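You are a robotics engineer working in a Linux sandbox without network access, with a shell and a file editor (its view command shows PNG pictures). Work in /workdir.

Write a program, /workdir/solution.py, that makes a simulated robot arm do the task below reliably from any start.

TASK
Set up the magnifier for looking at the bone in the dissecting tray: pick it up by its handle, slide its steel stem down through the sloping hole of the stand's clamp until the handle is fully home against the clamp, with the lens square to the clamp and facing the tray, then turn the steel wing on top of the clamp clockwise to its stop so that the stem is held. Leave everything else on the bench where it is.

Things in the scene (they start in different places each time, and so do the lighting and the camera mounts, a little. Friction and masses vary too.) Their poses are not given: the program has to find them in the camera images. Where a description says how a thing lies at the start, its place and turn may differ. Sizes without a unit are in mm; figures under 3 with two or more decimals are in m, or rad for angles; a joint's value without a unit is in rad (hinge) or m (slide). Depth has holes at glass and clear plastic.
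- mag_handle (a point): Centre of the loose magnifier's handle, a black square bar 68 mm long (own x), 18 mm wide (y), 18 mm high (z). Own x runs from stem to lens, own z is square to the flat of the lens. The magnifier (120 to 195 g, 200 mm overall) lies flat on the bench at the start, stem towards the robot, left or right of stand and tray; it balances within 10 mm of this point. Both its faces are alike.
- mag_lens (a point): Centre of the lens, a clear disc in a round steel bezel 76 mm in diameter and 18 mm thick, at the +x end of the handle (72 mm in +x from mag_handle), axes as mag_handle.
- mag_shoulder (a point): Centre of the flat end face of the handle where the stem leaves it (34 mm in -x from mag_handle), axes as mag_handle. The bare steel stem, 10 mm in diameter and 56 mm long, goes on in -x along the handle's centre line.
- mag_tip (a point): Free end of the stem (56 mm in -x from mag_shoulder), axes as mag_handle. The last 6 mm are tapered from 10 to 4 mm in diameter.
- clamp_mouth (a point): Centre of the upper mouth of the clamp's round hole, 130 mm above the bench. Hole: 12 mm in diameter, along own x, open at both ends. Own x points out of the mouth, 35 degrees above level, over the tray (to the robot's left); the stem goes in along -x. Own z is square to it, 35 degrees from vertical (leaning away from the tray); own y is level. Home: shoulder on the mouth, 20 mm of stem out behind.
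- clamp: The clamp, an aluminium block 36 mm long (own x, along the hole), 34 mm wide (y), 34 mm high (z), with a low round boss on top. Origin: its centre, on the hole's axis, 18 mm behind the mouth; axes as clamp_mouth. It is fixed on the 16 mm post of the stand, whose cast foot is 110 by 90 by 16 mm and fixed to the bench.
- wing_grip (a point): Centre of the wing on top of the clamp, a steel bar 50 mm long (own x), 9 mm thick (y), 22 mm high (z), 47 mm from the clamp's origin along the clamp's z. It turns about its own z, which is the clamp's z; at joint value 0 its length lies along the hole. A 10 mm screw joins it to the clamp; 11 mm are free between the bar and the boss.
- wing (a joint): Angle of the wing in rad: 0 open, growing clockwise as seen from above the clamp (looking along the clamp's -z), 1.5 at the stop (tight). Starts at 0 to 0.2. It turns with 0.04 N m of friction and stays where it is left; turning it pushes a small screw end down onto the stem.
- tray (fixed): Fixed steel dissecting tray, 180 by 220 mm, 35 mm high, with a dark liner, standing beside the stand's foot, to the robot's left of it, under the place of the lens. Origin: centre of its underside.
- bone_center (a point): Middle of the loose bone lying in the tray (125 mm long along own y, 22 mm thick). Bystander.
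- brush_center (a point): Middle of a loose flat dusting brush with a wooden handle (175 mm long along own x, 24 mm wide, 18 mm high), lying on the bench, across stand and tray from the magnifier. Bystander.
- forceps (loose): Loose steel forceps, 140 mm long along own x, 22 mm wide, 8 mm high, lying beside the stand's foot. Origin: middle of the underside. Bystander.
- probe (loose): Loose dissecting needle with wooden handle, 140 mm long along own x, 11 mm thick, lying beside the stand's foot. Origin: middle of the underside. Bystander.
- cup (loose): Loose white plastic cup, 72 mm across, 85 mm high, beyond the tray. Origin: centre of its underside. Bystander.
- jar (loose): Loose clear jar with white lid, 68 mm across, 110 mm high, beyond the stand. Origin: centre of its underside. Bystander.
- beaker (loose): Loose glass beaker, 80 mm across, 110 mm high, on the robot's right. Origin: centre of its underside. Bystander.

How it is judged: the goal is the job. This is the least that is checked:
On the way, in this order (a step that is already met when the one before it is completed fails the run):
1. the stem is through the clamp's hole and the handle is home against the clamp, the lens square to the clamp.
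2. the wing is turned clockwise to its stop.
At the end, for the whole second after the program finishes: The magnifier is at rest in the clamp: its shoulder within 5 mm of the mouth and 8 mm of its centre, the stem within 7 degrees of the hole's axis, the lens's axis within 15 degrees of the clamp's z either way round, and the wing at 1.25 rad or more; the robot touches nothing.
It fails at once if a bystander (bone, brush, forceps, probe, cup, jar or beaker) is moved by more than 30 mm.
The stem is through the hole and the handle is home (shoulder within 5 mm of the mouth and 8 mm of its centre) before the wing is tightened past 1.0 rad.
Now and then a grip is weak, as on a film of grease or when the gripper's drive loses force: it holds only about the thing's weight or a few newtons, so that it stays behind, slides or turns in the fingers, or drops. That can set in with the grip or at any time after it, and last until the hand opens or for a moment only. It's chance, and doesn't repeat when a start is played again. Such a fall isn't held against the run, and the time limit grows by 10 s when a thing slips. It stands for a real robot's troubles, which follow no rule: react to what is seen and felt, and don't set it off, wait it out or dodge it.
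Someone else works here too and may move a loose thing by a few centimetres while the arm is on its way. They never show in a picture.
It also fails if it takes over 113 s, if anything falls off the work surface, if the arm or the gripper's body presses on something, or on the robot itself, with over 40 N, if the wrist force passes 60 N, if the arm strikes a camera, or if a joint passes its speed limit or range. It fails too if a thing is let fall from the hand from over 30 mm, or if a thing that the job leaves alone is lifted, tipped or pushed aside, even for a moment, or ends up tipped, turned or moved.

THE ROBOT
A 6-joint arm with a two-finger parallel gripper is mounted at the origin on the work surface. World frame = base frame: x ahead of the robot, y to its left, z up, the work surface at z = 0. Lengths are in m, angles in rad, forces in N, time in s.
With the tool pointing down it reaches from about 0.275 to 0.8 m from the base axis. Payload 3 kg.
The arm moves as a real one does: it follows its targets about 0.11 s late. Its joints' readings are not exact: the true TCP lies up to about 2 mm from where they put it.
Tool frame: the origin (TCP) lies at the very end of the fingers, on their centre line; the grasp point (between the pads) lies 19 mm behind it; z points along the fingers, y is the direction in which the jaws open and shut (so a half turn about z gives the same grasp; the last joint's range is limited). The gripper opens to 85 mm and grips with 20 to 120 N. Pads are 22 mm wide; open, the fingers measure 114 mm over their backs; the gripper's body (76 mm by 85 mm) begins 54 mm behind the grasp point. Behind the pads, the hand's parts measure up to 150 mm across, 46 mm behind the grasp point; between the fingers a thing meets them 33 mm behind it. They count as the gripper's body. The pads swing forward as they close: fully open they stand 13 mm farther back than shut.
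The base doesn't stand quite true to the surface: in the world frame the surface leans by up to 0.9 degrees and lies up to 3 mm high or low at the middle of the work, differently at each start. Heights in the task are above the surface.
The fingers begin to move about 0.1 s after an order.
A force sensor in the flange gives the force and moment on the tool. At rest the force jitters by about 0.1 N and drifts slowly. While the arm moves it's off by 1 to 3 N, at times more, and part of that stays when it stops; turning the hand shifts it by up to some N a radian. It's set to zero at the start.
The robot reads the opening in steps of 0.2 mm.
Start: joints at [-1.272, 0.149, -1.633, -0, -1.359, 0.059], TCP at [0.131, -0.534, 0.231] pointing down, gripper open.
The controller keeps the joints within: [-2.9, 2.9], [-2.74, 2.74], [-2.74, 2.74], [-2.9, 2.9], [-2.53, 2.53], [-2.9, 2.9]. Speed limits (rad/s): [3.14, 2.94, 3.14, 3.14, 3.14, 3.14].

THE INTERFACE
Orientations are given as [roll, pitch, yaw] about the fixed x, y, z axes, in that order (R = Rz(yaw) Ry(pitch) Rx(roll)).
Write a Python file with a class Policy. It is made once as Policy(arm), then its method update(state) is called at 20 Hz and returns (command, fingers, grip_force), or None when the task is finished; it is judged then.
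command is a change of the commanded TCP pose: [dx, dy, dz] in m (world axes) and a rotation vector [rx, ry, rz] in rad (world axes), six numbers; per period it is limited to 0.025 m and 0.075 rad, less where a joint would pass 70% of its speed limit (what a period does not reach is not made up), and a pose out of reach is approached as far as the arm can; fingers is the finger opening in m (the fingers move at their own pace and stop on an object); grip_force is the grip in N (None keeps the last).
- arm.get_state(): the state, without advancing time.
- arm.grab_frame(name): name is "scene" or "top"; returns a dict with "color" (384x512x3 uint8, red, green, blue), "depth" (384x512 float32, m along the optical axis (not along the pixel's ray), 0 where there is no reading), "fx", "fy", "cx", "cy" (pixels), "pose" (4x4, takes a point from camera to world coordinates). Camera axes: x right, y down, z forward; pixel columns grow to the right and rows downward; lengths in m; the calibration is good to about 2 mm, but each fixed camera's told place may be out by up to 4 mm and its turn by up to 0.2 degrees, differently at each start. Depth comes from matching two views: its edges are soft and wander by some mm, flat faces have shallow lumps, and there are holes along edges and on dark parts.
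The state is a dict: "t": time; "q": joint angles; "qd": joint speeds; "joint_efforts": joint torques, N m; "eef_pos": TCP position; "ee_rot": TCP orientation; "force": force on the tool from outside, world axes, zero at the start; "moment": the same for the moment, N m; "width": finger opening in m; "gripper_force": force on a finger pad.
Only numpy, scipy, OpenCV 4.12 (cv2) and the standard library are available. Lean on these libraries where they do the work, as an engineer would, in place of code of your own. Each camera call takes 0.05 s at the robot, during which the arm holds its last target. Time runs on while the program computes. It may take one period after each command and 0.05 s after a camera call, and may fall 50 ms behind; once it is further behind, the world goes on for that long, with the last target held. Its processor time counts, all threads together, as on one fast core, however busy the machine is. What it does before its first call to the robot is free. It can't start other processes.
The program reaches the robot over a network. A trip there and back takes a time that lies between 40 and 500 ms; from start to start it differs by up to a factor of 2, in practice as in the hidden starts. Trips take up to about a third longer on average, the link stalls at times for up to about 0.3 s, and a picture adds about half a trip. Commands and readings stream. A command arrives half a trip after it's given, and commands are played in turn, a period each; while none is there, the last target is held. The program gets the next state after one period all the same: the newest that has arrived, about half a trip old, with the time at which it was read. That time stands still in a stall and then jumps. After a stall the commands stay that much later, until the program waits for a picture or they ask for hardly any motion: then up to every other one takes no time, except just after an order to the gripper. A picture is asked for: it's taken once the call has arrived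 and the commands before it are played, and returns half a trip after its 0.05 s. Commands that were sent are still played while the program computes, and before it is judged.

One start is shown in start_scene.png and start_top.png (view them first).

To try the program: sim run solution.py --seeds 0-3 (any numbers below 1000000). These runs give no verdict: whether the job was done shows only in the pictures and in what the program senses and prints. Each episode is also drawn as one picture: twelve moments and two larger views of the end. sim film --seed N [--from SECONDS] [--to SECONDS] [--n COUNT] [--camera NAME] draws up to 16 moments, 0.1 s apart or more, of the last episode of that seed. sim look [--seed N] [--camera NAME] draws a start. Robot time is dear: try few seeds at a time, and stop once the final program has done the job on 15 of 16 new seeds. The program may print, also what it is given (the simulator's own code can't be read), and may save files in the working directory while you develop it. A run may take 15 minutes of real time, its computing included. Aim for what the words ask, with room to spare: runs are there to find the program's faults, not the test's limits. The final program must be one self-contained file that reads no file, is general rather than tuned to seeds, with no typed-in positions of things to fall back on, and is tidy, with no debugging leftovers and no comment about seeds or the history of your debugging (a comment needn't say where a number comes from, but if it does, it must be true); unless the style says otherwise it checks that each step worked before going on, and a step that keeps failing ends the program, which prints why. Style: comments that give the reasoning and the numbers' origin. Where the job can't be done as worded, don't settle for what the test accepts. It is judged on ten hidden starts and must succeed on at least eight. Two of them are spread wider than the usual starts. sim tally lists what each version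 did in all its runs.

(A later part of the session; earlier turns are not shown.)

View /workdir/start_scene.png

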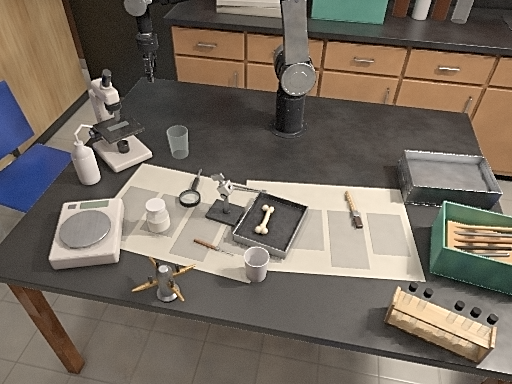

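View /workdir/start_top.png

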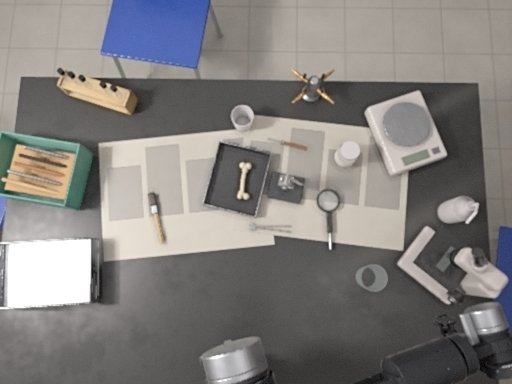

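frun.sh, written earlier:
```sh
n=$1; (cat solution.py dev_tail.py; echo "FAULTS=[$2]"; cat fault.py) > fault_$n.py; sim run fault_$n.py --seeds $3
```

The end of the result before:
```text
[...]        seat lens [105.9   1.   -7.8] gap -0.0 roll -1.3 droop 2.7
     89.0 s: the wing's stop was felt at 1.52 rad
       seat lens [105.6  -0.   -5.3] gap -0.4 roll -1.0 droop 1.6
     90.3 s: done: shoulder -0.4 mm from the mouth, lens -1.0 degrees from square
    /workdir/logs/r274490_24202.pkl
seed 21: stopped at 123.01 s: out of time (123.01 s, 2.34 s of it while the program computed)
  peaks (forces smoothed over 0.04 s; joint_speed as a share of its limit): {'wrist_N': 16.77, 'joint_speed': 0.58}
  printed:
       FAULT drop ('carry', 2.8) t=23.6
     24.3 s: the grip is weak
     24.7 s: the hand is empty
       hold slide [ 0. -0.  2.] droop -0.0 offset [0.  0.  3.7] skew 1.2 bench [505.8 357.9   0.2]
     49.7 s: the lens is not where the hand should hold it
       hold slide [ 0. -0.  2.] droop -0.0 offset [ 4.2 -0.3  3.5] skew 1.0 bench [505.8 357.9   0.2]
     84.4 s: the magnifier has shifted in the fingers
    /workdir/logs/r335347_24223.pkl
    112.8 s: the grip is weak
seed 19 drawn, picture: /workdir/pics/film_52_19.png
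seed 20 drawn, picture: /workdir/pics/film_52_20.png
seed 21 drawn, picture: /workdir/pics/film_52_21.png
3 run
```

```bash
cd /workdir && sed -n 1,480p solution.py
```

```bash
cd /workdir && sed -n 481,1000p solution.py
```

```bash
cd /workdir && cat t8.py; cat dev_tail.py; cat frun.sh; ls logs | tail -20; sim tally | tail -40
```

```text
"""Put the magnifier into the stand's clamp and tighten the wing.

The stem's taper finds the hole only from within 4 mm, and the cameras may be
out by twice that. So the held magnifier is measured just in front of the clamp
with the same two cameras that measured the stand, and their errors cancel. The
mark for this is the lens, which leaves a crisp disc without depth readings.
The last millimetre is left to the force sensor.

Poses are 4x4 matrices, lengths are in m. "As seen" means in the world as the
cameras tell it, which lies Policy.offset away from the world the arm moves in.
"""
import itertools
from collections import deque, namedtuple

import cv2
import numpy as np
from scipy import ndimage, optimize
from scipy.spatial.transform import Rotation, Slerp

X, Y, Z = np.eye(3)
MM = 0.001
PERIOD = 0.05
MIDDLE = 0.54 * X   # of the arm's reach, 0.275 to 0.8 m

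# Sizes given in the task. The magnifier's own frame has its origin in the
# centre of the lens here, the clamp's in the centre of the mouth.
HANDLE_X, SHOULDER_X, STEM = -72 * MM, -106 * MM, 56 * MM
HANDLE_SIDE = 18 * MM
FOOT = np.array([110, 90, 16]) * MM
BLOCK = np.array([36, 34, 34]) * MM
POST_RADIUS = 8 * MM
MOUTH_HEIGHT, SLOPE = 130 * MM, np.radians(35)
WING_AT = np.array([-18, 0, 47]) * MM
WING_THICKNESS, WING_START, WING_STOP = 9 * MM, 0.1, 1.5   # starts at 0 to 0.2

# Sizes the task leaves out, measured in the camera pictures.
GLASS_RADIUS = 32.7 * MM
GLASS_LEVELS = (7 * MM, 3 * MM)   # the bezel's inner lip and the glass below it
FOOT_BEVEL, BLOCK_BEVEL = 3 * MM, 2 * MM
POST_X = 4.6 * MM                 # post and block stand off centre, towards the tray
# Checked against the lens of a magnifier that sits in the clamp, the outlines
# put the stand this much too near the scene camera.
STAND_BIAS = 1.3 * MM

# What counts as home: the task allows 5 mm and 15 degrees, and a look is good
# to about 1 mm and 1 degree.
HOME_GAP, HOME_ROLL = 3 * MM, np.radians(8)
GRIP_FORCE, LIGHT_GRIP = 60, 20
OPENING = 42 * MM   # 12 mm to spare on either side of the handle
HOVER = 23 * MM     # above the grasp: the open fingertips clear the handle by 9 mm
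# The wing's top corner is 181 mm high, and the stem of the tilted magnifier
# hangs 55 mm below the fingers.
CRUISE_HEIGHT = 0.28
# A contact is answered about 0.5 s late and the arm gives way at 10 to 15 N/mm
# (both measured), so each mm/s of approach costs up to 8 N.
CREEP = 2.5 * MM
# Static friction holds the arm against a contact until its target has gone
# back by about 7 mm (measured).
BREAK_FREE = 12 * MM
ATTEMPTS = 5


class Failure(Exception):
    """The job cannot be finished."""


class Setback(Failure):
    """A step went wrong in a way that another attempt may mend."""


# ------------------------------------------------------------------ geometry

def unit(v):
    return v / np.linalg.norm(v, axis=-1, keepdims=True)


def pose(position=(0, 0, 0), rotvec=(0, 0, 0)):
    T = np.eye(4)
    T[:3, :3] = Rotation.from_rotvec(rotvec).as_matrix()
    T[:3, 3] = position
    return T


def pose_on(origin, normal, yaw):
    """The pose whose z is the normal and whose x heads along yaw."""
    T = pose(origin)
    y = unit(np.cross(normal, [np.cos(yaw), np.sin(yaw), 0]))
    T[:3, :3] = np.c_[np.cross(y, normal), y, normal]
    return T


def apply(T, points):
    return points @ T[:3, :3].T + T[:3, 3]


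def rotation_between(a, b):
    """Rotation vector, in world axes, that turns pose a into pose b."""
    return Rotation.from_matrix(b[:3, :3] @ a[:3, :3].T).as_rotvec()


def bearing(v):
    return np.arctan2(v[1], v[0])


def wrist_angle(hand):
    """Roughly the last joint's angle for a hand that points downwards."""
    return (bearing(hand[:, 3]) - bearing(hand[:, 0]) + np.pi) % (2 * np.pi) - np.pi


def grid(*axes):
    return np.array(list(itertools.product(*axes)), float)


def span(reach, step):
    return np.arange(-reach, reach + step / 2, step)


inv = np.linalg.inv
FACE_DOWN = pose(rotvec=np.pi * X)   # the hand points against a thing's z
BLOCK_ON_FOOT = pose([POST_X, 0, MOUTH_HEIGHT - BLOCK[0] / 2 * np.sin(SLOPE)], -SLOPE * Y)
MOUTH_ON_FOOT = BLOCK_ON_FOOT @ pose(BLOCK[0] / 2 * X)
# The hand on the magnifier. The fingertips end 2 mm short of the handle's
# underside. Gripping 6 mm towards the lens keeps the knuckles, which pass within
# 7 mm of the wing from the handle's middle, further from it.
GRIP = pose([HANDLE_X + 6 * MM, 0, -7 * MM]) @ FACE_DOWN


# ---------------------------------------------------------------- perception

class View:
    """One picture and its camera's geometry."""

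    def __init__(self, frame):
        self.depth = frame["depth"]
        self.hole = self.depth == 0
        self.grey = frame["color"].mean(axis=2, dtype=np.float32)
        self.focal = np.array([frame["fx"], frame["fy"]])
        self.centre = np.array([frame["cx"], frame["cy"]])
        self.axes, self.origin = frame["pose"][:3, :3], frame["pose"][:3, 3]

    def project(self, points):
        local = (points - self.origin) @ self.axes
        return local[..., :2] / local[..., 2:] * self.focal + self.centre

    def rays(self, uv):
        return (uv - self.centre) / self.focal @ self.axes[:, :2].T + self.axes[:, 2]

    def on_plane(self, uv, point, normal):
        rays = self.rays(uv)
        return self.origin + rays * ((point - self.origin) @ normal / (rays @ normal))[..., None]

    def depth_of(self, point):
        return (point - self.origin) @ self.axes[:, 2]

    def cloud(self):
        """World point of every pixel, NaN where there is no reading."""
        uv = np.dstack(np.indices(self.depth.shape)[::-1])
        return self.origin + self.rays(uv) * np.where(self.hole, np.nan, self.depth)[..., None]


def sample(image, uv):
    return ndimage.map_coordinates(image, [uv[..., 1], uv[..., 0]], order=1, mode="nearest")


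def skew_axes(views, point):
    """Calibration errors make the two cameras' rays to a point pass each other.

    The point is taken to lie midway. This gives, per view, the direction from
    there to its ray; the distance along it is called the skew.
    """
    if len(views) < 2:
        return [np.zeros(3)]
    across = unit(np.cross(point - views[0].origin, point - views[1].origin))
    return [across, -across]


def within_reach(point):
    return point[0] > 0 and 0.25 < np.hypot(*point[:2]) < 0.87


def bench_normal(views):
    """The bench's lean, from a plane fit that sheds the things lying on it."""
    slopes = []
    for view in views:
        p = view.cloud()[::2, ::2].reshape(-1, 3)
        p = p[(abs(p - MIDDLE) < [0.28, 0.5, 0.03]).all(axis=1)]
        design, keep = np.c_[p[:, :2], np.ones(len(p))], slice(None)
        for tolerance in np.array([15, 10, 8, 8, 8]) * MM:
            plane = np.linalg.lstsq(design[keep], p[keep, 2], rcond=None)[0]
            keep = abs(design @ plane - p[:, 2]) < tolerance
        slopes.append(plane[:2])
    return unit(np.r_[-np.mean(slopes, axis=0), 1])


def box_outline(view, centre, size, bevel):
    """Points along a bevelled box's silhouette, and their outward picture normals."""
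    signs = grid(*[(-1, 1)] * 3)
    corners = apply(centre, np.vstack([signs * (size / 2 - bevel * (1 - a)) for a in (X, Y, Z)]))
    uv = view.project(corners)
    hull = cv2.convexHull(uv.astype(np.float32), returnPoints=False)[:, 0]
    points, normals = [], []
    for i, j in zip(hull, np.roll(hull, -1)):
        count = int(np.linalg.norm(corners[j] - corners[i]) / (3 * MM))   # a pixel is 3 mm
        if count >= 3:
            du, dv = unit(uv[j] - uv[i])
            points.append(np.linspace(corners[i], corners[j], count + 1)[1:-1])
            normals.append(np.tile([dv, -du], (count - 1, 1)))
    return np.vstack(points), np.vstack(normals)


def post_outline(view, foot):
    """The same for the stretch of the post that is free of collar and knob."""
    axis = apply(foot, np.linspace([POST_X, 0, 28 * MM], [POST_X, 0, 75 * MM], 14))
    side = POST_RADIUS * unit(np.cross(Z, axis[0] - view.origin))
    du, dv = unit(view.project(axis[-1]) - view.project(axis[0]))
    return np.vstack([axis + side, axis - side]), np.tile([dv, -du], (2 * len(axis), 1))


class StandEdges:
    """Rates poses of the stand by the grey steps along its outlines in one view."""

    def __init__(self, view, blur, with_post):
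        self.view, self.with_post = view, with_post
        self.gradient = [ndimage.gaussian_filter(view.grey, blur, order=o) for o in ((0, 1), (1, 0))]

    def near(self, foot):
        """Lay out the outlines for poses close to this one."""
        parts = [box_outline(self.view, foot @ pose(FOOT[2] / 2 * Z), FOOT, FOOT_BEVEL),
                 box_outline(self.view, foot @ BLOCK_ON_FOOT, BLOCK, BLOCK_BEVEL)]
        if self.with_post:
            parts.append(post_outline(self.view, foot))
        points, self.normals = map(np.vstack, zip(*parts))
        self.points = apply(inv(foot), points)
        self.of_foot = np.arange(len(points)) < len(parts[0][0])
        return self

    def score(self, foot, shifts):
        uv = self.view.project(apply(foot, self.points) + shifts[..., None, :])
        step = sum(sample(g, uv) * n for g, n in zip(self.gradient, self.normals.T))
        # The foot is darker than the paper, though not always than the bare
        # bench; metal may go either way. The root keeps a few glints from
        # outvoting a long, faint edge.
        step = np.where(self.of_foot & (step < 0), step / 3, step)
        return ((step ** 2 + 4) ** 0.25).mean(axis=-1)

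    def best(self, foot, shifts):
        scores = self.near(foot).score(foot, shifts)
        return scores.max(), pose(shifts[scores.argmax()]) @ foot


def find_stand(views, up, skew):
    """Pose of the underside of the stand's foot, as seen, or None. skew may be None too."""
    top, scene = views
    # Depth only proposes places: a patch the size of block and wing that stands
    # alone at their height (its blurred top reads 140 to 180 mm).
    cloud = top.cloud()
    tall = cloud[..., 2] > 0.11
    labels, _ = ndimage.label(ndimage.binary_closing(tall), np.ones((3, 3)))
    coarse, found = StandEdges(top, 1.2, False), []
    for label, box in enumerate(ndimage.find_objects(labels), 1):
        patch = cloud[box][(labels[box] == label) & tall[box]]
        if 40 < len(patch) < 400 and 0.13 < np.percentile(patch[:, 2], 95) < 0.19:
            place = np.median(patch, axis=0) * [1, 1, 0]
            if within_reach(place):
                shifts = grid(span(9, 3), span(9, 3), [0]) * MM
                # The task has the mouth facing the robot's left.
                found += [coarse.best(pose_on(place, up, yaw), shifts)
                          for yaw in np.radians(90 + span(69, 3))]
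    if not found:
        return None
    foot = max(found, key=lambda f: f[0])[1]

    # The scene camera sees post and block from the side and is not misled by
    # the tray's shadow, so it fixes a ray; the top camera then picks the place on it.
    edges = StandEdges(top, 0.7, False), StandEdges(scene, 0.7, True)
    foot = edges[1].best(foot, grid(span(24, 1.5), span(24, 1.5), [0]) * MM)[1]
    ray = unit(foot[:3, 3] - scene.origin)
    axes = skew_axes(views, foot[:3, 3])
    skews = span(9, 0.5) * MM if skew is None else skew + span(2, 0.5) * MM
    steps = grid(span(27, 1.5) * MM, skews)
    scores = edges[0].near(foot).score(foot, steps @ [ray, 2 * axes[0]])
    along, skew = steps[scores.argmax()]
    foot = pose(along * ray + skew * axes[0]) @ foot

    def moved(x):   # mm, mm, mm, degrees
        return foot @ pose(x[:3] * MM, np.radians(x[3]) * Z)

    def cost(x):
        return -sum(e.score(moved(x), (skew + x[4] * MM) * a) for e, a in zip(edges, axes))

    for _ in range(2):
        for e in edges:
            e.near(foot)
        fit = optimize.minimize(cost, np.zeros(5), method="Nelder-Mead", options=dict(
            initial_simplex=np.eye(6, 5, -1), xatol=0.05, fatol=1e-3))
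        foot, skew = moved(fit.x), skew + fit.x[4] * MM
    # A picture without any edges would score 1.4 per view.
    return pose(STAND_BIAS * ray) @ foot if -fit.fun > 2 * 2.2 else None


Lens = namedtuple("Lens", "pose skew views cover")
# Readings further than this from the lens's depth are not of its bezel.
BEZEL_DEPTH = 70 * MM


def beyond_glass(view, uv, lens):
    """How far outside the visible glass a pixel's ray passes (negative: inside)."""
    normal = lens[:3, 2]
    centres = [lens[:3, 3] + level * normal for level in GLASS_LEVELS]
    return np.max([np.linalg.norm(view.on_plane(uv, c, normal) - c, axis=-1)
                   for c in centres], axis=0) - GLASS_RADIUS


def match_lens(view, guess, reach):
    """Search one view for the lens within reach of a guess.

    Returns its centre pixel, the points where the hole in the depth picture
    borders on the bezel, and how many of those a whole rim would have; or None.
    """
    depth = view.depth_of(guess[:3, 3])
    half, margin = (int(np.ceil(size * view.focal[0] / depth)) for size in (42 * MM, reach))
    exact = view.project(guess[:3, 3])
    centre = np.round(exact)
    side = 2 * (half + margin) + 1
    window = cv2.getRectSubPix(view.depth, (side, side), tuple(centre))
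    hole = window == 0
    bezel = abs(window - depth) < BEZEL_DEPTH
    solid = window > depth - BEZEL_DEPTH   # what is in front may hide the glass

    uv = np.dstack(np.mgrid[-half:half + 1, -half:half + 1][::-1]) + centre
    glass = beyond_glass(view, uv, guess) < 0
    core = ndimage.binary_erosion(glass)
    ring = ndimage.binary_dilation(glass, iterations=2) & ~glass
    if not core.any():
        return None

    def share(image, mask):
        return cv2.matchTemplate(np.float32(image), np.float32(mask), cv2.TM_CCORR) / mask.sum()

    score = share(bezel, ring) - 5 * share(solid, core)
    if score.max() < 0.1:
        return None
    found = exact + np.unravel_index(score.argmax(), score.shape)[::-1] - margin

    # High above the bench the bezel is fringed with holes of its own. Only
    # borders that have the hole on their inner side can be the glass's rim.
    rim = []
    for du, dv in ((1, 0), (-1, 0), (0, 1), (0, -1)):
        inner = np.argwhere(hole & np.roll(bezel, (-dv, -du), (0, 1)))[:, ::-1]
        border = inner + [du / 2, dv / 2] + centre - half - margin
        rim.append(border[(border - found) @ [du, dv] > 0])
    rim = np.vstack(rim)
    rim = rim[np.linalg.norm(rim - found, axis=1) < half]
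    return found, rim, 2 * (glass.any(axis=0).sum() + glass.any(axis=1).sum())


def fit_lens(views, guess, reach, skew, roll=60, pitch=60):
    """Centre and tilt of the lens near a guess, or None if it is not there.

    One view cannot tell the distance, so the lens then stays in the guess's
    plane and the given skew is used. roll and pitch say, in degrees, how
    loosely the lens is tied to the guess's tilt.
    """
    axes = dict(zip(views, skew_axes(views, guess[:3, 3])))
    matches = {v: m for v in views if (m := match_lens(v, pose(skew * axes[v]) @ guess, reach))}

    def placed(x, view=None):   # mm, mm, mm, degrees of roll and pitch, mm of skew
        lens = guess @ pose(x[:3] * MM, np.radians([x[3], x[4], 0]))
        return lens if view is None else pose((skew + x[5] * MM) * axes[view]) @ lens

    def misses(x, view):        # pixels by which each rim point lies outside the model
        lens, rim = placed(x, view), matches[view][1]
        gap, right, down = beyond_glass(view, rim + np.eye(3, 2, -1)[:, None], lens)
        return gap / np.maximum(np.hypot(right - gap, down - gap), 1 * MM)

    def centre_errors(x):
        return np.concatenate([v.project(placed(x, v)[:3, 3]) - m[0]
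                               for v, m in matches.items()] + [x / spread])

    def rim_errors(x, limit):
        # A reading inside the glass cannot be; a hole outside it is common.
        miss = np.concatenate([misses(x, v) for v in matches])
        return np.r_[np.where(miss < 0, miss, limit * np.tanh(miss / limit)), x / spread]

    while matches:
        both = len(matches) == 2
        spread = np.array([100, 100, 100 if both else 0.3, roll, pitch, 30 if both else 0.3])
        x = optimize.least_squares(centre_errors, np.zeros(6)).x
        for limit in (2, 1, 0.5):
            x = optimize.least_squares(rim_errors, x, args=(limit,), loss="soft_l1", ftol=1e-4).x
        # The share of the rim that was met; a reading inside the glass counts against.
        cover = {v: ((abs(misses(x, v)) < 0.6).sum() - 3 * (misses(x, v) < -1).sum()) / m[2]
                 for v, m in matches.items()}
        worst = min(cover, key=cover.get)
        if cover[worst] > 0.3 and abs(skew + x[5] * MM) < 10 * MM:
            return Lens(placed(x), skew + x[5] * MM, list(matches), sum(cover.values()))
        del matches[worst]
    return None


def turn_to_handle(views, lens, skew, yaws, pitches, dark_handle=True):
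    """Turn the lens's pose by the yaw and pitch (degrees) that put the handle along its -x.

    Three cues vote, so that one is left on any ground: the black handle seen
    from above, the bright stem, and the ridge both make in the depth pictures.
    """
    turns = Rotation.from_euler("ZY", grid(yaws, pitches), degrees=True)
    spin = turns.inv().as_matrix()
    score = np.zeros(len(turns))
    for view, axis in zip(views, skew_axes(views, lens[:3, 3])):
        def strips(image, x_range, ys, z):
            """Per y (all in mm), the image along a line of the magnifier, for every turn."""
            lines = [np.linspace([x_range[0], y, z], [x_range[1], y, z], 16) * MM for y in ys]
            return [sample(image, view.project(apply(lens, line @ spin) + skew * axis))
                    for line in lines]

        shade = np.log(view.grey + 10)
        if dark_handle and view is views[0]:   # from the side the handle's top often glares
            left, left_in, right_in, right = strips(shade, (-102, -46), (-14, -4, 4, 14), 4)
            steps = np.clip([left - left_in, right - right_in], -0.5, 0.7)
            score += (steps.sum(axis=0) + 2 * steps.min(axis=0)).mean(axis=1)
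        left, middle, right = strips(shade, (-154, -110), (-10, 0, 10), 0)
        score += 2 * np.clip(middle - np.maximum(left, right), 0, 0.7).mean(axis=1)
        left, middle, right = strips(view.cloud() @ lens[:3, 2], (-135, -50), (-24, 0, 24), 5)
        ridge = np.nan_to_num(middle - np.maximum(left, right))
        score += np.clip(ridge / (15 * MM), -0.5, 1).mean(axis=1)
    score = ndimage.gaussian_filter1d(score.reshape(len(yaws), -1), 2, axis=0)
    return lens @ pose(rotvec=turns[int(score.argmax())].as_rotvec())


def find_magnifier(views, up, skew):
    """The magnifier wherever it lies, as seen, or None.

    Beaker and jar leave holes in the depth too, but not of the lens's size and
    shape in both views.
    """
    top = views[0]
    cloud = top.cloud()
    labels, count = ndimage.label(ndimage.binary_opening(top.hole, np.ones((7, 7))))
    lenses = []
    for label in 1 + np.flatnonzero(np.bincount(labels.ravel())[1:] > 120):
        blob = labels == label
        around = cloud[ndimage.binary_dilation(blob, iterations=3) & ~top.hole]
        height = np.median(around[:, 2])
        centre = top.on_plane(np.array(ndimage.center_of_mass(blob))[::-1], height * Z, Z)
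        if blob.sum() > 700 or abs(height) > 0.12 or not within_reach(centre):
            continue
        # After a fall it may lie propped up. The blob's shape then gives the
        # tilt, all but its sign.
        spots = top.on_plane(np.argwhere(blob)[:, ::-1], centre, unit(top.origin - centre))
        variances, axes = np.linalg.eigh(np.cov(spots.T))
        tilt = np.arccos(np.sqrt(variances[1] / variances[2]))
        for normal in [up, *Rotation.from_rotvec(np.outer([tilt, -tilt], axes[:, 2]))
                       .apply(unit(top.origin - centre))]:
            lens = fit_lens(views, pose_on(centre, normal, 0), 35 * MM, skew)
            if lens and top in lens.views and lens.cover > 0.7:
                lenses.append(lens)
                if lens.cover > 1.7:   # nearly the whole rim in both views
                    break
    if not lenses:
        return None
    lens = max(lenses, key=lambda lens: lens.cover)
    centre, normal = lens.pose[:3, 3], lens.pose[:3, 2]
    # The bench is seen within 10 mm of its place, and a flat lens within 2 degrees.
    flat = len(lens.views) < 2 or (normal @ up > np.cos(np.radians(3))
                                   and (centre - MIDDLE) @ up < HANDLE_SIDE / 2 + 13 * MM)
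    magnifier = pose_on(centre, up if flat else normal, 0)
    magnifier = turn_to_handle(views, magnifier, lens.skew, span(180, 0.5), [0])
    if not flat:
        # A propped-up handle is taken for its own shadow by some degrees. The
        # stem is not, and it shows the pitch better than the lens does.
        magnifier = turn_to_handle(views, magnifier, lens.skew, span(10, 0.5), span(7, 1),
                                   dark_handle=False)
    return lens._replace(pose=magnifier)


# -------------------------------------------------------------------- motion

def finger_setback(opening):
    """How far behind the TCP the fingertips stand at an opening.
```

```text

    They swing on an arc; 57 mm is the radius that gives the task's 13 mm when
    fully open, if the links stand straight at an opening of 10 mm.
    """
    radius = 57 * MM
    return radius - np.sqrt(radius ** 2 - (opening / 2 - 5 * MM) ** 2)


class Robot:
    """Motions, as generators that yield once per control period."""

    def __init__(self, arm):
        self.arm = arm
        self.states = deque([arm.get_state()] * 3, maxlen=6)
        self.sent = self.target = self.hand   # the last pose commanded, and the next
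        self.opening, self.grip_force = OPENING, GRIP_FORCE
        self.watch = None   # called every period while set; may raise Setback

    @property
    def state(self):
        return self.states[-1]

    @property
    def hand(self):
        turn = Rotation.from_euler("xyz", self.state["ee_rot"])
        return pose(self.state["eef_pos"], turn.as_rotvec())

    @property
    def stalled(self):
        return self.state["t"] == self.states[-2]["t"]

    def felt(self, key, count=2):
        return np.mean([state[key] for state in list(self.states)[-count:]], axis=0)

    def look(self):
        """The top and the scene view, and the hand's pose while they were taken."""
        views, places = [], []
        for name in ("top", "scene"):
            views.append(View(self.arm.grab_frame(name)))
            self.states.append(self.arm.get_state())
            places.append(self.state["eef_pos"])
        hand = self.hand
        hand[:3, 3] = np.mean(places, axis=0)
        return views, hand

    def step(self, target):
        self.target = target
        yield
        if self.watch:
            self.watch()

    def wait(self, seconds, until=lambda: False):
        for _ in range(round(seconds / PERIOD)):
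            if until():
                return True
            yield from self.step(self.target)
        return False

    def move(self, *waypoints, speed=0.3, turn_rate=1.0):
        """Go through the waypoints, with corners, start and stop rounded over 0.5 s."""
        path = [self.target]
        for goal in waypoints:
            start = path[-1]
            twist = (wrist_angle(goal) - wrist_angle(start)
                     - bearing(goal[:, 3]) + bearing(start[:, 3]))
            if abs(twist) > 2.5:   # the short way round might cross the last joint's limit
                path.append(pose((goal - start)[:3, 3] / 2) @ start @ pose(rotvec=twist / 2 * Z))
            path.append(goal)
        places = np.array(path)[:, :3, 3]
        turns = Rotation.from_matrix(np.array(path)[:, :3, :3])
        durations = np.maximum(np.linalg.norm(np.diff(places, axis=0), axis=1) / speed,
                               (turns[1:] * turns[:-1].inv()).magnitude() / turn_rate)
        knots = np.r_[0, np.cumsum(np.maximum(durations, PERIOD))]
        window = np.hanning(12)[1:-1]
        times = np.clip(np.arange(-8, knots[-1] / PERIOD + 10) * PERIOD, 0, knots[-1])
        columns = [times] + [np.interp(times, knots, axis) for axis in places.T]
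        smooth = np.transpose([np.convolve(c, window / window.sum(), "valid") for c in columns])
        rotvecs = Slerp(knots, turns)(np.clip(smooth[:, 0], 0, knots[-1])).as_rotvec()
        for place, rotvec in zip(smooth[:, 1:], rotvecs):
            yield from self.step(pose(place, rotvec))

    def arrived(self):
        return (np.linalg.norm((self.hand - self.target)[:3, 3]) < 1.2 * MM
                and np.linalg.norm(rotation_between(self.hand, self.target)) < 0.012)

    def go(self, *waypoints, **pace):
        """Move, and make sure of arriving: what the controller clips is not made up."""
        yield from self.move(*waypoints, **pace)
        if (yield from self.wait(2.0, self.arrived)):
            return
        # The sensor's zero wanders by up to 10 N; more than that is a contact.
        if np.linalg.norm(self.felt("force")) < 12:
            self.sent = self.target = self.hand
            yield from self.move(waypoints[-1], speed=0.05, turn_rate=0.5)
            if (yield from self.wait(2.0, self.arrived)):
                return
        raise Setback("the arm does not get to where it is sent")

    def travel(self, *waypoints, **pace):
        """Rise, cross above everything on the bench, and come down on the waypoints."""
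        def overhead(T):
            T = T.copy()
            T[2, 3] = CRUISE_HEIGHT
            # The arm cannot stretch as far up here as it can at the bench.
            T[:2, 3] *= min(1, 0.72 / np.hypot(*T[:2, 3]))
            return T
        yield from self.go(overhead(self.target), overhead(waypoints[0]), *waypoints, **pace)

    def parking(self):
        """A pose on the arm's present side that hides nothing from the cameras."""
        side = np.copysign(0.9, self.target[1, 3])
        place = [0.36 * np.cos(side), 0.36 * np.sin(side), CRUISE_HEIGHT]
        return pose_on(place, Z, side / 2) @ FACE_DOWN

    def descend(self, legs, threshold):
        """Advance along the fingers by (distance, speed) legs; True on contact."""
        zero, ahead = self.felt("force", 6), self.target[:3, 2]
        strides = [np.full(n, distance / n) for distance, speed in legs
                   if (n := round(distance / speed / PERIOD)) > 0]
        # The idle strides at the end wait for the readings to catch up.
        for stride in np.concatenate(strides + [np.zeros(12)]):
            yield from self.step(pose(stride * ahead) @ self.target)
            while self.stalled:
                yield from self.step(self.target)
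            if (zero - self.felt("force")) @ ahead > threshold:
                return True
        return False

    def ease_fingers(self, start, end, seconds):
        for opening in np.linspace(start, end, round(seconds / PERIOD)):
            self.opening = opening
            yield from self.step(self.target)

    def close(self, size, force):
        """Grip a bar of this size; returns the width at which the fingers rest.

        Friction on the pads can lock the bar askew, and a degree of that is
        3 mm at the stem's tip. Met slowly, the bar has time to line up.
        """
        self.grip_force = force
        yield from self.ease_fingers(size + 4 * MM, size - 1 * MM, 1.0)
        self.opening = 0.0

        def squeezing():
            return min(state["gripper_force"] for state in list(self.states)[-3:]) > 0.85 * force
        # A weak grip never gets there; the callers find that out.
        yield from self.wait(1.2, squeezing)
        yield from self.wait(0.15)
        return self.state["width"]

    def open(self):
        self.watch, self.opening = None, OPENING
        if not (yield from self.wait(2.5, lambda: self.state["width"] > OPENING - 3 * MM)):
            raise Failure("the fingers do not open")

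    def yield_to(self, force, dead_band):
        """One period's shift that gives way to a force.

        At 10 N/mm and 0.5 s of delay, 0.2 mm/s per N stays short of the 0.31 at
        which the loop would swing.
        """
        size = np.linalg.norm(force)
        return force / max(size, 1e-6) * np.clip(size - dead_band, 0, 15) * 0.2 * MM * PERIOD


# ------------------------------------------------------------------- the job

class Seat:
    """How the magnifier sits in the clamp, from its pose relative to the mouth."""

    def __init__(self, lens):
        self.lens = lens[:3, 3]
        self.gap = apply(lens, SHOULDER_X * X)[0]
        self.roll, self.droop, _ = Rotation.from_matrix(lens[:3, :3]).as_euler("xyz")
        self.home = abs(self.gap) < HOME_GAP and abs(self.roll) < HOME_ROLL

    def __str__(self):
        return (f"shoulder {self.gap / MM:.1f} mm from the mouth, "
                f"lens {np.degrees(self.roll):.1f} degrees from square")


class Policy(Robot):

    def __init__(self, arm):
        super().__init__(arm)
        self.up = None              # the bench's normal
        self.foot = None            # the stand's pose, as seen
        self.first_views = None     # the pictures in which the stand is free of the arm
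        self.skew = 0.0
        # A point of the bench. Half way out it is within 3 mm of z = 0, which is
        # better than the cameras can tell, until the fingers have touched it.
        self.bench, self.bench_touched = MIDDLE, False
        self.drift = np.zeros(3)    # the part of offset that is not the bench's height
        self.hold = None            # the magnifier's pose in the hand, while it is held
        self.rest = None            # the hand's pose where it took the magnifier up
        self.steps = self.job()

    def update(self, state):
        self.states.append(state)
        try:
            next(self.steps)
        except StopIteration:
            return None
        except Failure as reason:
            self.report(f"giving up: {reason}")
            return None
        command = np.r_[(self.target - self.sent)[:3, 3], rotation_between(self.sent, self.target)]
        self.sent = self.target
        return command, self.opening, self.grip_force

    def report(self, text):
        print(f"{self.state['t']:5.1f} s: {text}")

    @property
    def offset(self):
        """The world as seen minus the arm's world."""
        return self.drift + self.up * ((self.foot[:3, 3] - self.bench) @ self.up)

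    @property
    def mouth(self):
        return pose(-self.offset) @ self.foot @ MOUTH_ON_FOOT

    def job(self):
        yield from self.mount(self.survey())
        yield from self.tighten()
        for _ in range(2):
            seat = self.find_in_clamp(self.look()[0])
            if seat and seat.home:
                self.report(f"done: {seat}")
                return
        raise Failure(f"the magnifier did not stay home while the wing was turned: {seat}")

    def survey(self):
        """Find bench, stand and magnifier while the arm is still out of the way."""
        for _ in range(3):
            views = self.first_views = self.look()[0]
            self.up = bench_normal(views)
            if lying := find_magnifier(views, self.up, self.skew):
                self.skew = lying.skew
                self.foot = find_stand(views, self.up, self.skew if len(lying.views) == 2 else None)
                if self.foot is not None:
                    return lying
        raise Failure(f"the {'stand' if lying else 'magnifier'} is not to be seen")

    def mount(self, lying):
        """Get the handle home, going on from what is seen after each attempt."""
        seat = None
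        # Swinging in first keeps the hand clear of what stands at the bench's side.
        yield from self.move(self.parking())
        for _ in range(ATTEMPTS):
            try:
                if seat:
                    yield from self.push_again(seat)
                else:
                    yield from self.pick(lying)
                    yield from self.insert()
                yield from self.let_go()
            except Setback as reason:
                self.report(reason)
                yield from self.recover()
            seat, lying = yield from self.search()
            if seat:
                if seat.home:
                    return
                self.report(f"not home yet: {seat}")
        raise Failure(f"the magnifier is not in place after {ATTEMPTS} attempts")

    def search(self):
        """The magnifier, as (in the clamp, None) or as (None, lying somewhere)."""
        for _ in range(3):
            views, _ = self.look()
            if seat := self.find_in_clamp(views):
                return seat, None
            if lying := find_magnifier(views, self.up, self.skew):
                return None, lying
            yield from self.travel(self.parking())
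        raise Failure("the magnifier is not to be seen")

    def find_in_clamp(self, views):
        """How the magnifier sits in the clamp, or None if it is not there."""
        mouth = self.foot @ MOUTH_ON_FOOT
        for gap in (0, 30 * MM):
            # The hole's 2 mm of play let it droop the more, the less of the stem is in.
            droop = 2 * MM / min(BLOCK[0], STEM - 6 * MM - gap)
            guess = mouth @ pose(-1 * MM * Z, droop * Y) @ pose((gap - SHOULDER_X) * X)
            lens = fit_lens(views, guess, 25 * MM, self.skew)
            # The scene camera may see the lens too nearly edge on.
            if lens and views[0] in lens.views:
                return Seat(inv(mouth) @ lens.pose)
        return None

    # Picking up

    def pick(self, lying):
        seen = lying.pose
        magnifier = pose(-self.offset) @ seen
        if magnifier[:3, 2] @ self.up < np.cos(np.radians(35)):
            raise Failure("the magnifier lies too steeply to be gripped from above")
        # It starts flat on the bench. After a fall it may lie on the tray's rim
        # or the bone, so later picks do not feel their way: they go by the
        # cameras, keep 2 mm higher, and open less where there are things about.
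        excess = (magnifier[:3, 3] - self.bench) @ self.up - HANDLE_SIDE / 2
        on_bench = not self.bench_touched or abs(excess) < 3 * MM
        if on_bench:
            magnifier = pose(-excess * self.up) @ magnifier
        grip = pose(2 * MM * Z * self.bench_touched) @ GRIP
        if abs(wrist_angle(magnifier @ grip)) > 2.6:   # the last joint ends at 2.9
            grip = grip @ pose(rotvec=np.pi * Z)
        grasp = magnifier @ grip
        self.opening = OPENING if on_bench else OPENING - 10 * MM
        yield from self.travel(grasp @ pose(-0.1 * Z), grasp @ pose(-HOVER * Z))

        # Someone may have moved it meanwhile. The wrist mostly hides it from
        # above now, and the hand does so from the scene camera unless the lens
        # lies on that camera's side.
        views, _ = self.look()
        in_view = len(lying.views) == 2 and unit(views[1].origin - seen[:3, 3]) @ seen[:3, 0] > 0.2
        lens = fit_lens(views, seen, 15 * MM, lying.skew, roll=1)
        moved = np.linalg.norm((lens.pose - seen)[:2, 3]) > 5 * MM if lens else in_view
        if moved:
            raise Setback("the magnifier has been moved")
        if lens:
            seen = lens.pose

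        if not self.bench_touched:
            grasp = yield from self.feel_for_bench(grasp)
        elif (yield from self.descend([(HOVER, 2 * CREEP)], 4)):
            raise Setback("a finger has landed on something")

        self.hold, self.rest = inv(grip), grasp
        yield from self.grip_handle()
        # Lift only a little at first, so that a bad grip ends without a fall.
        lift = pose(22 * MM * self.up)
        yield from self.go(lift @ grasp, speed=0.05)
        lens = fit_lens(self.look()[0], lift @ seen, 15 * MM, lying.skew, roll=1)
        if lens:
            slip = inv(lift @ seen) @ lens.pose
            if np.hypot(slip[0, 3], slip[2, 3]) > 8 * MM or abs(slip[2, 0]) > np.radians(4):
                raise Setback("the magnifier slipped as it was lifted")
        elif in_view:
            raise Setback("the magnifier did not come up with the hand")

    def feel_for_bench(self, grasp):
        """Touch the bench beside the handle, and return to a corrected grasp.

        Until now its height is known only to about 6 mm, a third of the handle's.
        """
        expected = 2 * MM + finger_setback(OPENING)
        legs = [(HOVER + expected - 6 * MM, 2 * CREEP), (16 * MM, CREEP)]
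        if not (yield from self.descend(legs, 4)):
            raise Setback("the bench is not where it should be")
        early = expected - (inv(grasp) @ self.hand)[2, 3]
        if early > 10 * MM:
            raise Setback("a finger has landed on something")
        grasp = grasp @ pose(-early * Z)
        self.bench, self.bench_touched = apply(grasp, 2 * MM * Z), True
        yield from self.go(grasp @ pose((expected - BREAK_FREE) * Z), grasp, speed=0.03)
        return grasp

    def grip_handle(self):
        # A handle that lies flat between the pads reads 16.4 to 16.7 mm under
        # this force (measured). More means askew, and each squeeze lessens that.
        for _ in range(3):
            width = yield from self.close(HANDLE_SIDE, GRIP_FORCE)
            if width < 17 * MM:
                break
        if abs(width - HANDLE_SIDE) > 3 * MM:
            raise Setback(f"the fingers closed on {width / MM:.0f} mm, not on the handle")
        self.watch = self.check_grip

    def check_grip(self):
        if self.state["width"] < HANDLE_SIDE - 5 * MM:
            raise Setback("the handle has left the fingers")
        if max(state["gripper_force"] for state in self.states) < GRIP_FORCE / 3:
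            raise Setback("the grip is weak")

    # Inserting

    def hand_for(self, depth):
        """The hand's pose that has the stem's tip this deep in the hole."""
        return self.mouth @ pose((STEM - SHOULDER_X - depth) * X) @ inv(self.hold)

    def depth(self, hand):
        return (self.hand_for(0) - hand)[:3, 3] @ self.mouth[:3, 0]

    def showing(self):
        """The hand's pose for measuring the magnifier, 20 mm before the mouth.

        It is rolled about the stem until the scene camera looks down on the
        lens by at least 27 degrees; much flatter, the bezel hides the glass.
        """
        lens = self.hand_for(-20 * MM) @ self.hold
        sight = unit(apply(inv(lens), self.first_views[1].origin))
        roll = np.clip(np.radians(27) - np.arcsin(sight[2]), 0, np.radians(25))
        return lens @ pose(rotvec=-np.sign(sight[1]) * roll * X) @ inv(self.hold)

    def insert(self):
        yield from self.travel(pose(30 * MM * self.mouth[:3, 0]) @ self.showing(), self.showing(),
                               speed=0.22, turn_rate=0.9)
        self.measure_hold()
        # The taper catches within 4 mm, so aims 5 mm apart leave no gaps.
        aims = sorted(grid([0], (0, -5, 5), (0, -5, 5)) * MM, key=np.linalg.norm)
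        for count, aim in enumerate(aims):
            # A first miss may mean a slip, and so may a run of them.
            if count in (1, 5):
                yield from self.go(self.showing(), speed=0.04, turn_rate=0.4)
                self.measure_hold()
            start = pose(self.mouth[:3, :3] @ aim) @ self.hand_for(-5 * MM)
            yield from self.go(start, speed=0.04, turn_rate=0.4)
            depth, pressing = yield from self.push()
            if depth > STEM - 6 * MM:
                self.confirm_entry(pressing)
                return
            self.report(f"the stem is stopped {depth / MM:.1f} mm in")
            self.watch = self.check_grip
            back = pose((self.depth(self.target) + BREAK_FREE) * self.mouth[:3, 0])
            yield from self.move(back @ self.target, speed=0.03)
        raise Failure("the stem does not go into the hole")

    def measure_hold(self):
        """Update the magnifier's pose in the hand from a look at the lens."""
        for _ in range(2):
            views, hand = self.look()
            guess = pose(self.offset) @ hand @ self.hold
            lens = fit_lens(views, guess, 35 * MM, self.skew, roll=0.1)
            if lens and len(lens.views) == 2:
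                break
        else:
            raise Setback("the lens is not where the hand should hold it")
        # The measured pitch scatters by 0.6 degrees, which is 1.7 mm at the tip.
        # Unless it shows a real turn in the fingers, the grip is the better witness.
        if np.linalg.norm(rotation_between(guess, lens.pose)) < np.radians(2):
            guess[:3, 3] = lens.pose[:3, 3]
            steady = fit_lens(views, guess, 6 * MM, lens.skew, roll=0.1, pitch=0.1)
            if steady and len(steady.views) == 2:
                lens = steady
        # The skew is now known right beside the stand, which steadies its fit.
        self.skew = lens.skew
        if (foot := find_stand(self.first_views, self.up, self.skew)) is not None:
            self.foot = foot
        # The jaws centre the handle, so an error across them is the cameras'.
        across = hand[:3, 1]
        self.drift = self.drift + across * (across @ ((lens.pose - hand)[:3, 3] - self.offset))
        hold = inv(hand) @ pose(-self.offset) @ lens.pose
        droop, slide = np.arcsin(hold[2, 0]), inv(hold)[:3, 3] - GRIP[:3, 3]
        # Beyond these limits the hand would come near the wing or the bezel, or
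        # the pads near the handle's edge.
        if not (-0.2 < droop < 0.09 and -7 * MM < slide[0] < 16 * MM and abs(slide[2]) < 9 * MM):
            raise Setback("the magnifier has shifted in the fingers")
        self.hold = hold

    def push(self):
        """Feed the stem along the hole, giving way sideways, until 8 N resist.

        Returns the depth reached and whether the hand presses on something.
        """
        out = self.mouth[:3, 0]
        zero, blocked = self.felt("force", 6), 0
        for _ in range(round(25 / PERIOD)):
            force = self.felt("force") - zero
            resistance, depth = force @ out, self.depth(self.target)
            if depth > 12 * MM:
                self.watch = None   # the clamp carries the stem from here on
            # Slowly where tip and shoulder arrive.
            speed = 4 * CREEP if 8 * MM < depth < STEM - 5 * MM else 1.3 * CREEP
            speed *= np.clip((8 - resistance) / 5, 0, 1) * (depth < STEM + 7 * MM)
            blocked = blocked + 1 if speed < CREEP / 4 else 0
            if blocked * PERIOD > 0.6:
                break
            shift = self.yield_to(force - resistance * out, 2) - speed * PERIOD * out
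            yield from self.step(pose(shift * (not self.stalled)) @ self.target)
        return self.depth(self.hand), resistance > 4

    def confirm_entry(self, pressing):
        """Before the hand opens, make sure that the clamp has the stem."""
        if not pressing:
            # Either the handle slid back in the fingers, which the hole has
            # made it do, or the stem went past the clamp.
            seat = self.find_in_clamp(self.look()[0])
            if not seat or not -HOME_GAP < seat.gap < STEM - 15 * MM:
                raise Setback("the shoulder did not meet the clamp")
        # The hole has guided the hand to where the clamp really is.
        across = self.mouth[:3, 1]
        self.drift = self.drift - across * (across @ (self.hand - self.hand_for(STEM))[:3, 3])

    def push_again(self, seat):
        """Take a new grip on the magnifier in the clamp; the pads square it up."""
        grasp = self.mouth @ pose(seat.lens * [1, 0, 1], seat.droop * Y) @ GRIP
        yield from self.travel(grasp @ pose(-70 * MM * Z), grasp @ pose(-HOVER * Z))
        if (yield from self.descend([(HOVER, 3 * CREEP)], 6)):
            raise Setback("a finger has landed on something")
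        self.hold = inv(GRIP)
        yield from self.grip_handle()
        if STEM - seat.gap > BLOCK[0] + 4 * MM:
            yield from self.push()
        else:
            # A stem that is not right through droops more than the hole will
            # allow further in, and wedges when pushed. It does come out freely.
            out = pose((STEM - seat.gap + 15 * MM) * self.hold[:3, 0])
            yield from self.go(grasp @ out, speed=0.02)
            yield from self.insert()

    def let_go(self):
        """Open and rise to above the wing, which leaves the lens in plain view."""
        # Let go all at once, the round stem rolls as it drops into the hole's
        # play. Pads that back off slowly keep the square handle square.
        self.target, self.watch = self.hand, None
        yield from self.ease_fingers(HANDLE_SIDE - 1 * MM, HANDLE_SIDE + 4 * MM, 1.2)
        yield from self.open()
        self.hold = None
        above = self.wing_grasp(WING_START) @ pose(-32 * MM * Z)
        rise = pose((inv(self.target) @ above)[2, 3] * Z)
        yield from self.go(self.target @ rise, above, speed=0.12)

    # Recovering

    def recover(self):
        """Get the hand empty and parked, without letting the magnifier fall."""
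        self.watch = None
        yield from self.wait(0.3)
```

```text
from solution import *
import pickle,sys
np.set_printoptions(precision=1,suppress=True,linewidth=200)
tiles=[]
for fn in sys.argv[1:]:
    d=pickle.load(open(fn,'rb'));fr=d['fr']
    for i in range(0,len(fr),2):
        st=fr[i+1][2];H=pose(st['eef_pos'],Rotation.from_euler('xyz',st['ee_rot']).as_rotvec())
        if st['width']>.03 or H[2,3]<.12: continue
        vs=[View(fr[i+j][1]) for j in(0,1)]
        G=pose((d['foot']@MOUTH_ON_FOOT-d['mouth'])[:3,3])@H@inv(GRIP)
        print(fn,st['t'],st['width'],st['gripper_force'])
        for r in(.1,60):
            l=fit_lens(vs,G,.035,d['skew'],roll=r)
            if l: T=inv(G)@l.pose;print('   ',r,T[:3,3]*1e3,Rotation.from_matrix(T[:3,:3]).as_euler('xyz',degrees=True),len(l.views),l.cover,l.skew)
        col=[]
        for v in vs:
            u,w=v.project(apply(G,-.04*X)).astype(int); off=np.array([u-40,w-40])
            img=cv2.cvtColor(cv2.resize(np.clip(v.grey[w-40:w+40,u-40:u+40]*1.3,0,255).astype(np.uint8),None,fx=5,fy=5,interpolation=cv2.INTER_CUBIC),8)
            for q in v.project(apply(G,np.linspace(0*X,-.162*X,18))): cv2.circle(img,tuple(((q-off+.5)*5).astype(int)),2,(0,0,255),-1)
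            col.append(img)
        tiles.append(np.vstack(col))
cv2.imwrite('pics/l.png',np.hstack(tiles))

# ---- development logging (appended to a copy of the program)
import pickle as _pk, time as _tm
np.set_printoptions(precision=1,suppress=True,linewidth=200)
_P=Policy
def _names(g):
    n=[]
    while g is not None and hasattr(g,'gi_code'):
        n.append(g.gi_code.co_name); g=g.gi_yieldfrom
    return '/'.join(n[1:])
class _Arm:
    def __init__(s,a): s.a=a; s.fr=[]
    def get_state(s): return s.a.get_state()
    def grab_frame(s,n):
        f=s.a.grab_frame(n); s.fr.append((n,f,s.a.get_state())); return f
class Policy(_P):
    def __init__(s,arm):
        super().__init__(_Arm(arm)); s.log=[]; s.info={}; s.ph=''
    def fault(s,out): return out
    def update(s,st):
        out=super().update(st)
        s.ph=_names(s.steps)
        s.log.append((s.ph,st,s.target.copy()))
        if out is None or (st['t']>111 and not s.info):
            s.info['late']=1
            fn=f'/workdir/logs/r{int(s.arm.fr[0][1]["pose"][0,3]*1e6)}_{int(_tm.time())%100000}.pkl'
            _pk.dump(dict(log=s.log,fr=s.arm.fr,mouth=s.mouth,foot=s.foot,up=s.up,skew=s.skew,info=s.info),open(fn,'wb')); print(fn)
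            if out is None: return None
        return s.fault(out)
    def measure_hold(s):
        try: super().measure_hold()
        finally:
            h=inv(s.hold); print(f'   hold slide {(h[:3,3]-GRIP[:3,3])*1e3} droop {np.degrees(s.hold[2,0]):.1f} offset {s.offset*1e3} skew {s.skew*1e3:.1f} bench {s.bench*1e3}')
    def push(s,**k):
        n=len(s.log); r=yield from super().push(**k)
        F=np.array([l[1]['force'] for l in s.log[n:]]); F=(F-F[:5].mean(0))@s.mouth[:3,:3]
        print(f'   push t={s.state["t"]:.1f} depth {r[0]*1e3:.1f} {r[1]} off-axis {(inv(s.mouth)@s.hand)[1:3,3]*1e3-(inv(s.mouth)@s.hand_for(0))[1:3,3]*1e3} Fmin {F.min(0)} Fmax {F.max(0)}')
        return r
    def find_in_clamp(s,v):
        l=super().find_in_clamp(v)
        if l: print(f'   seat lens {l.lens*1e3} gap {l.gap*1e3:.1f} roll {np.degrees(l.roll):.1f} droop {np.degrees(l.droop):.1f}')
        return l
n=$1; (cat solution.py dev_tail.py; echo "FAULTS=[$2]"; cat fault.py) > fault_$n.py; sim run fault_$n.py --seeds $3
r274490_24202.pkl
r289272_24082.pkl
r296771_24131.pkl
r335347_24223.pkl
versions 1-6: 33 runs
version 7, fault_a.py: 2 runs, on seeds 12-13; peak wrist force 31 N, highest fall 185 mm, largest shift of a thing to be left alone 13 mm
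version 8, fault_b.py: 2 runs, on seeds 14-15; peak wrist force 25 N, highest fall 103 mm, largest shift of a thing to be left alone 2 mm
version 9, fault_c.py: 1 runs, on seeds 16; peak wrist force 26 N, highest fall 0 mm, largest shift of a thing to be left alone 0 mm
version 10, fault_d.py: 1 runs, on seeds 17; peak wrist force 26 N, highest fall 2 mm, largest shift of a thing to be left alone 0 mm
version 11, dev.py: 1 runs, on seeds 13; peak wrist force 33 N, highest fall 0 mm, largest shift of a thing to be left alone 0 mm
version 12, dev.py: 3 runs, on seeds 6,10,13; peak wrist force 31 N, highest fall 0 mm, largest shift of a thing to be left alone 0 mm
version 13, fault_d.py: 1 runs, on seeds 17; peak wrist force 28 N, highest fall 9 mm, largest shift of a thing to be left alone 0 mm
version 14, fault_e.py: 1 runs, on seeds 18; peak wrist force 25 N, highest fall 0 mm, largest shift of a thing to be left alone 0 mm
version 15, fault_f.py: 1 runs, on seeds 19; peak wrist force 23 N, highest fall 143 mm, largest shift of a thing to be left alone 25 mm
version 16, fault_a.py: 2 runs, on seeds 20-21; peak wrist force 23 N, highest fall 175 mm, largest shift of a thing to be left alone 14 mm
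version 17, fault_d.py: 1 runs, on seeds 17; peak wrist force 25 N, highest fall 10 mm, largest shift of a thing to be left alone 0 mm
version 18, fault_a.py: 3 runs, on seeds 19-21; peak wrist force 22 N, highest fall 184 mm, largest shift of a thing to be left alone 16 mm
The program as it stands hasn't run.
```

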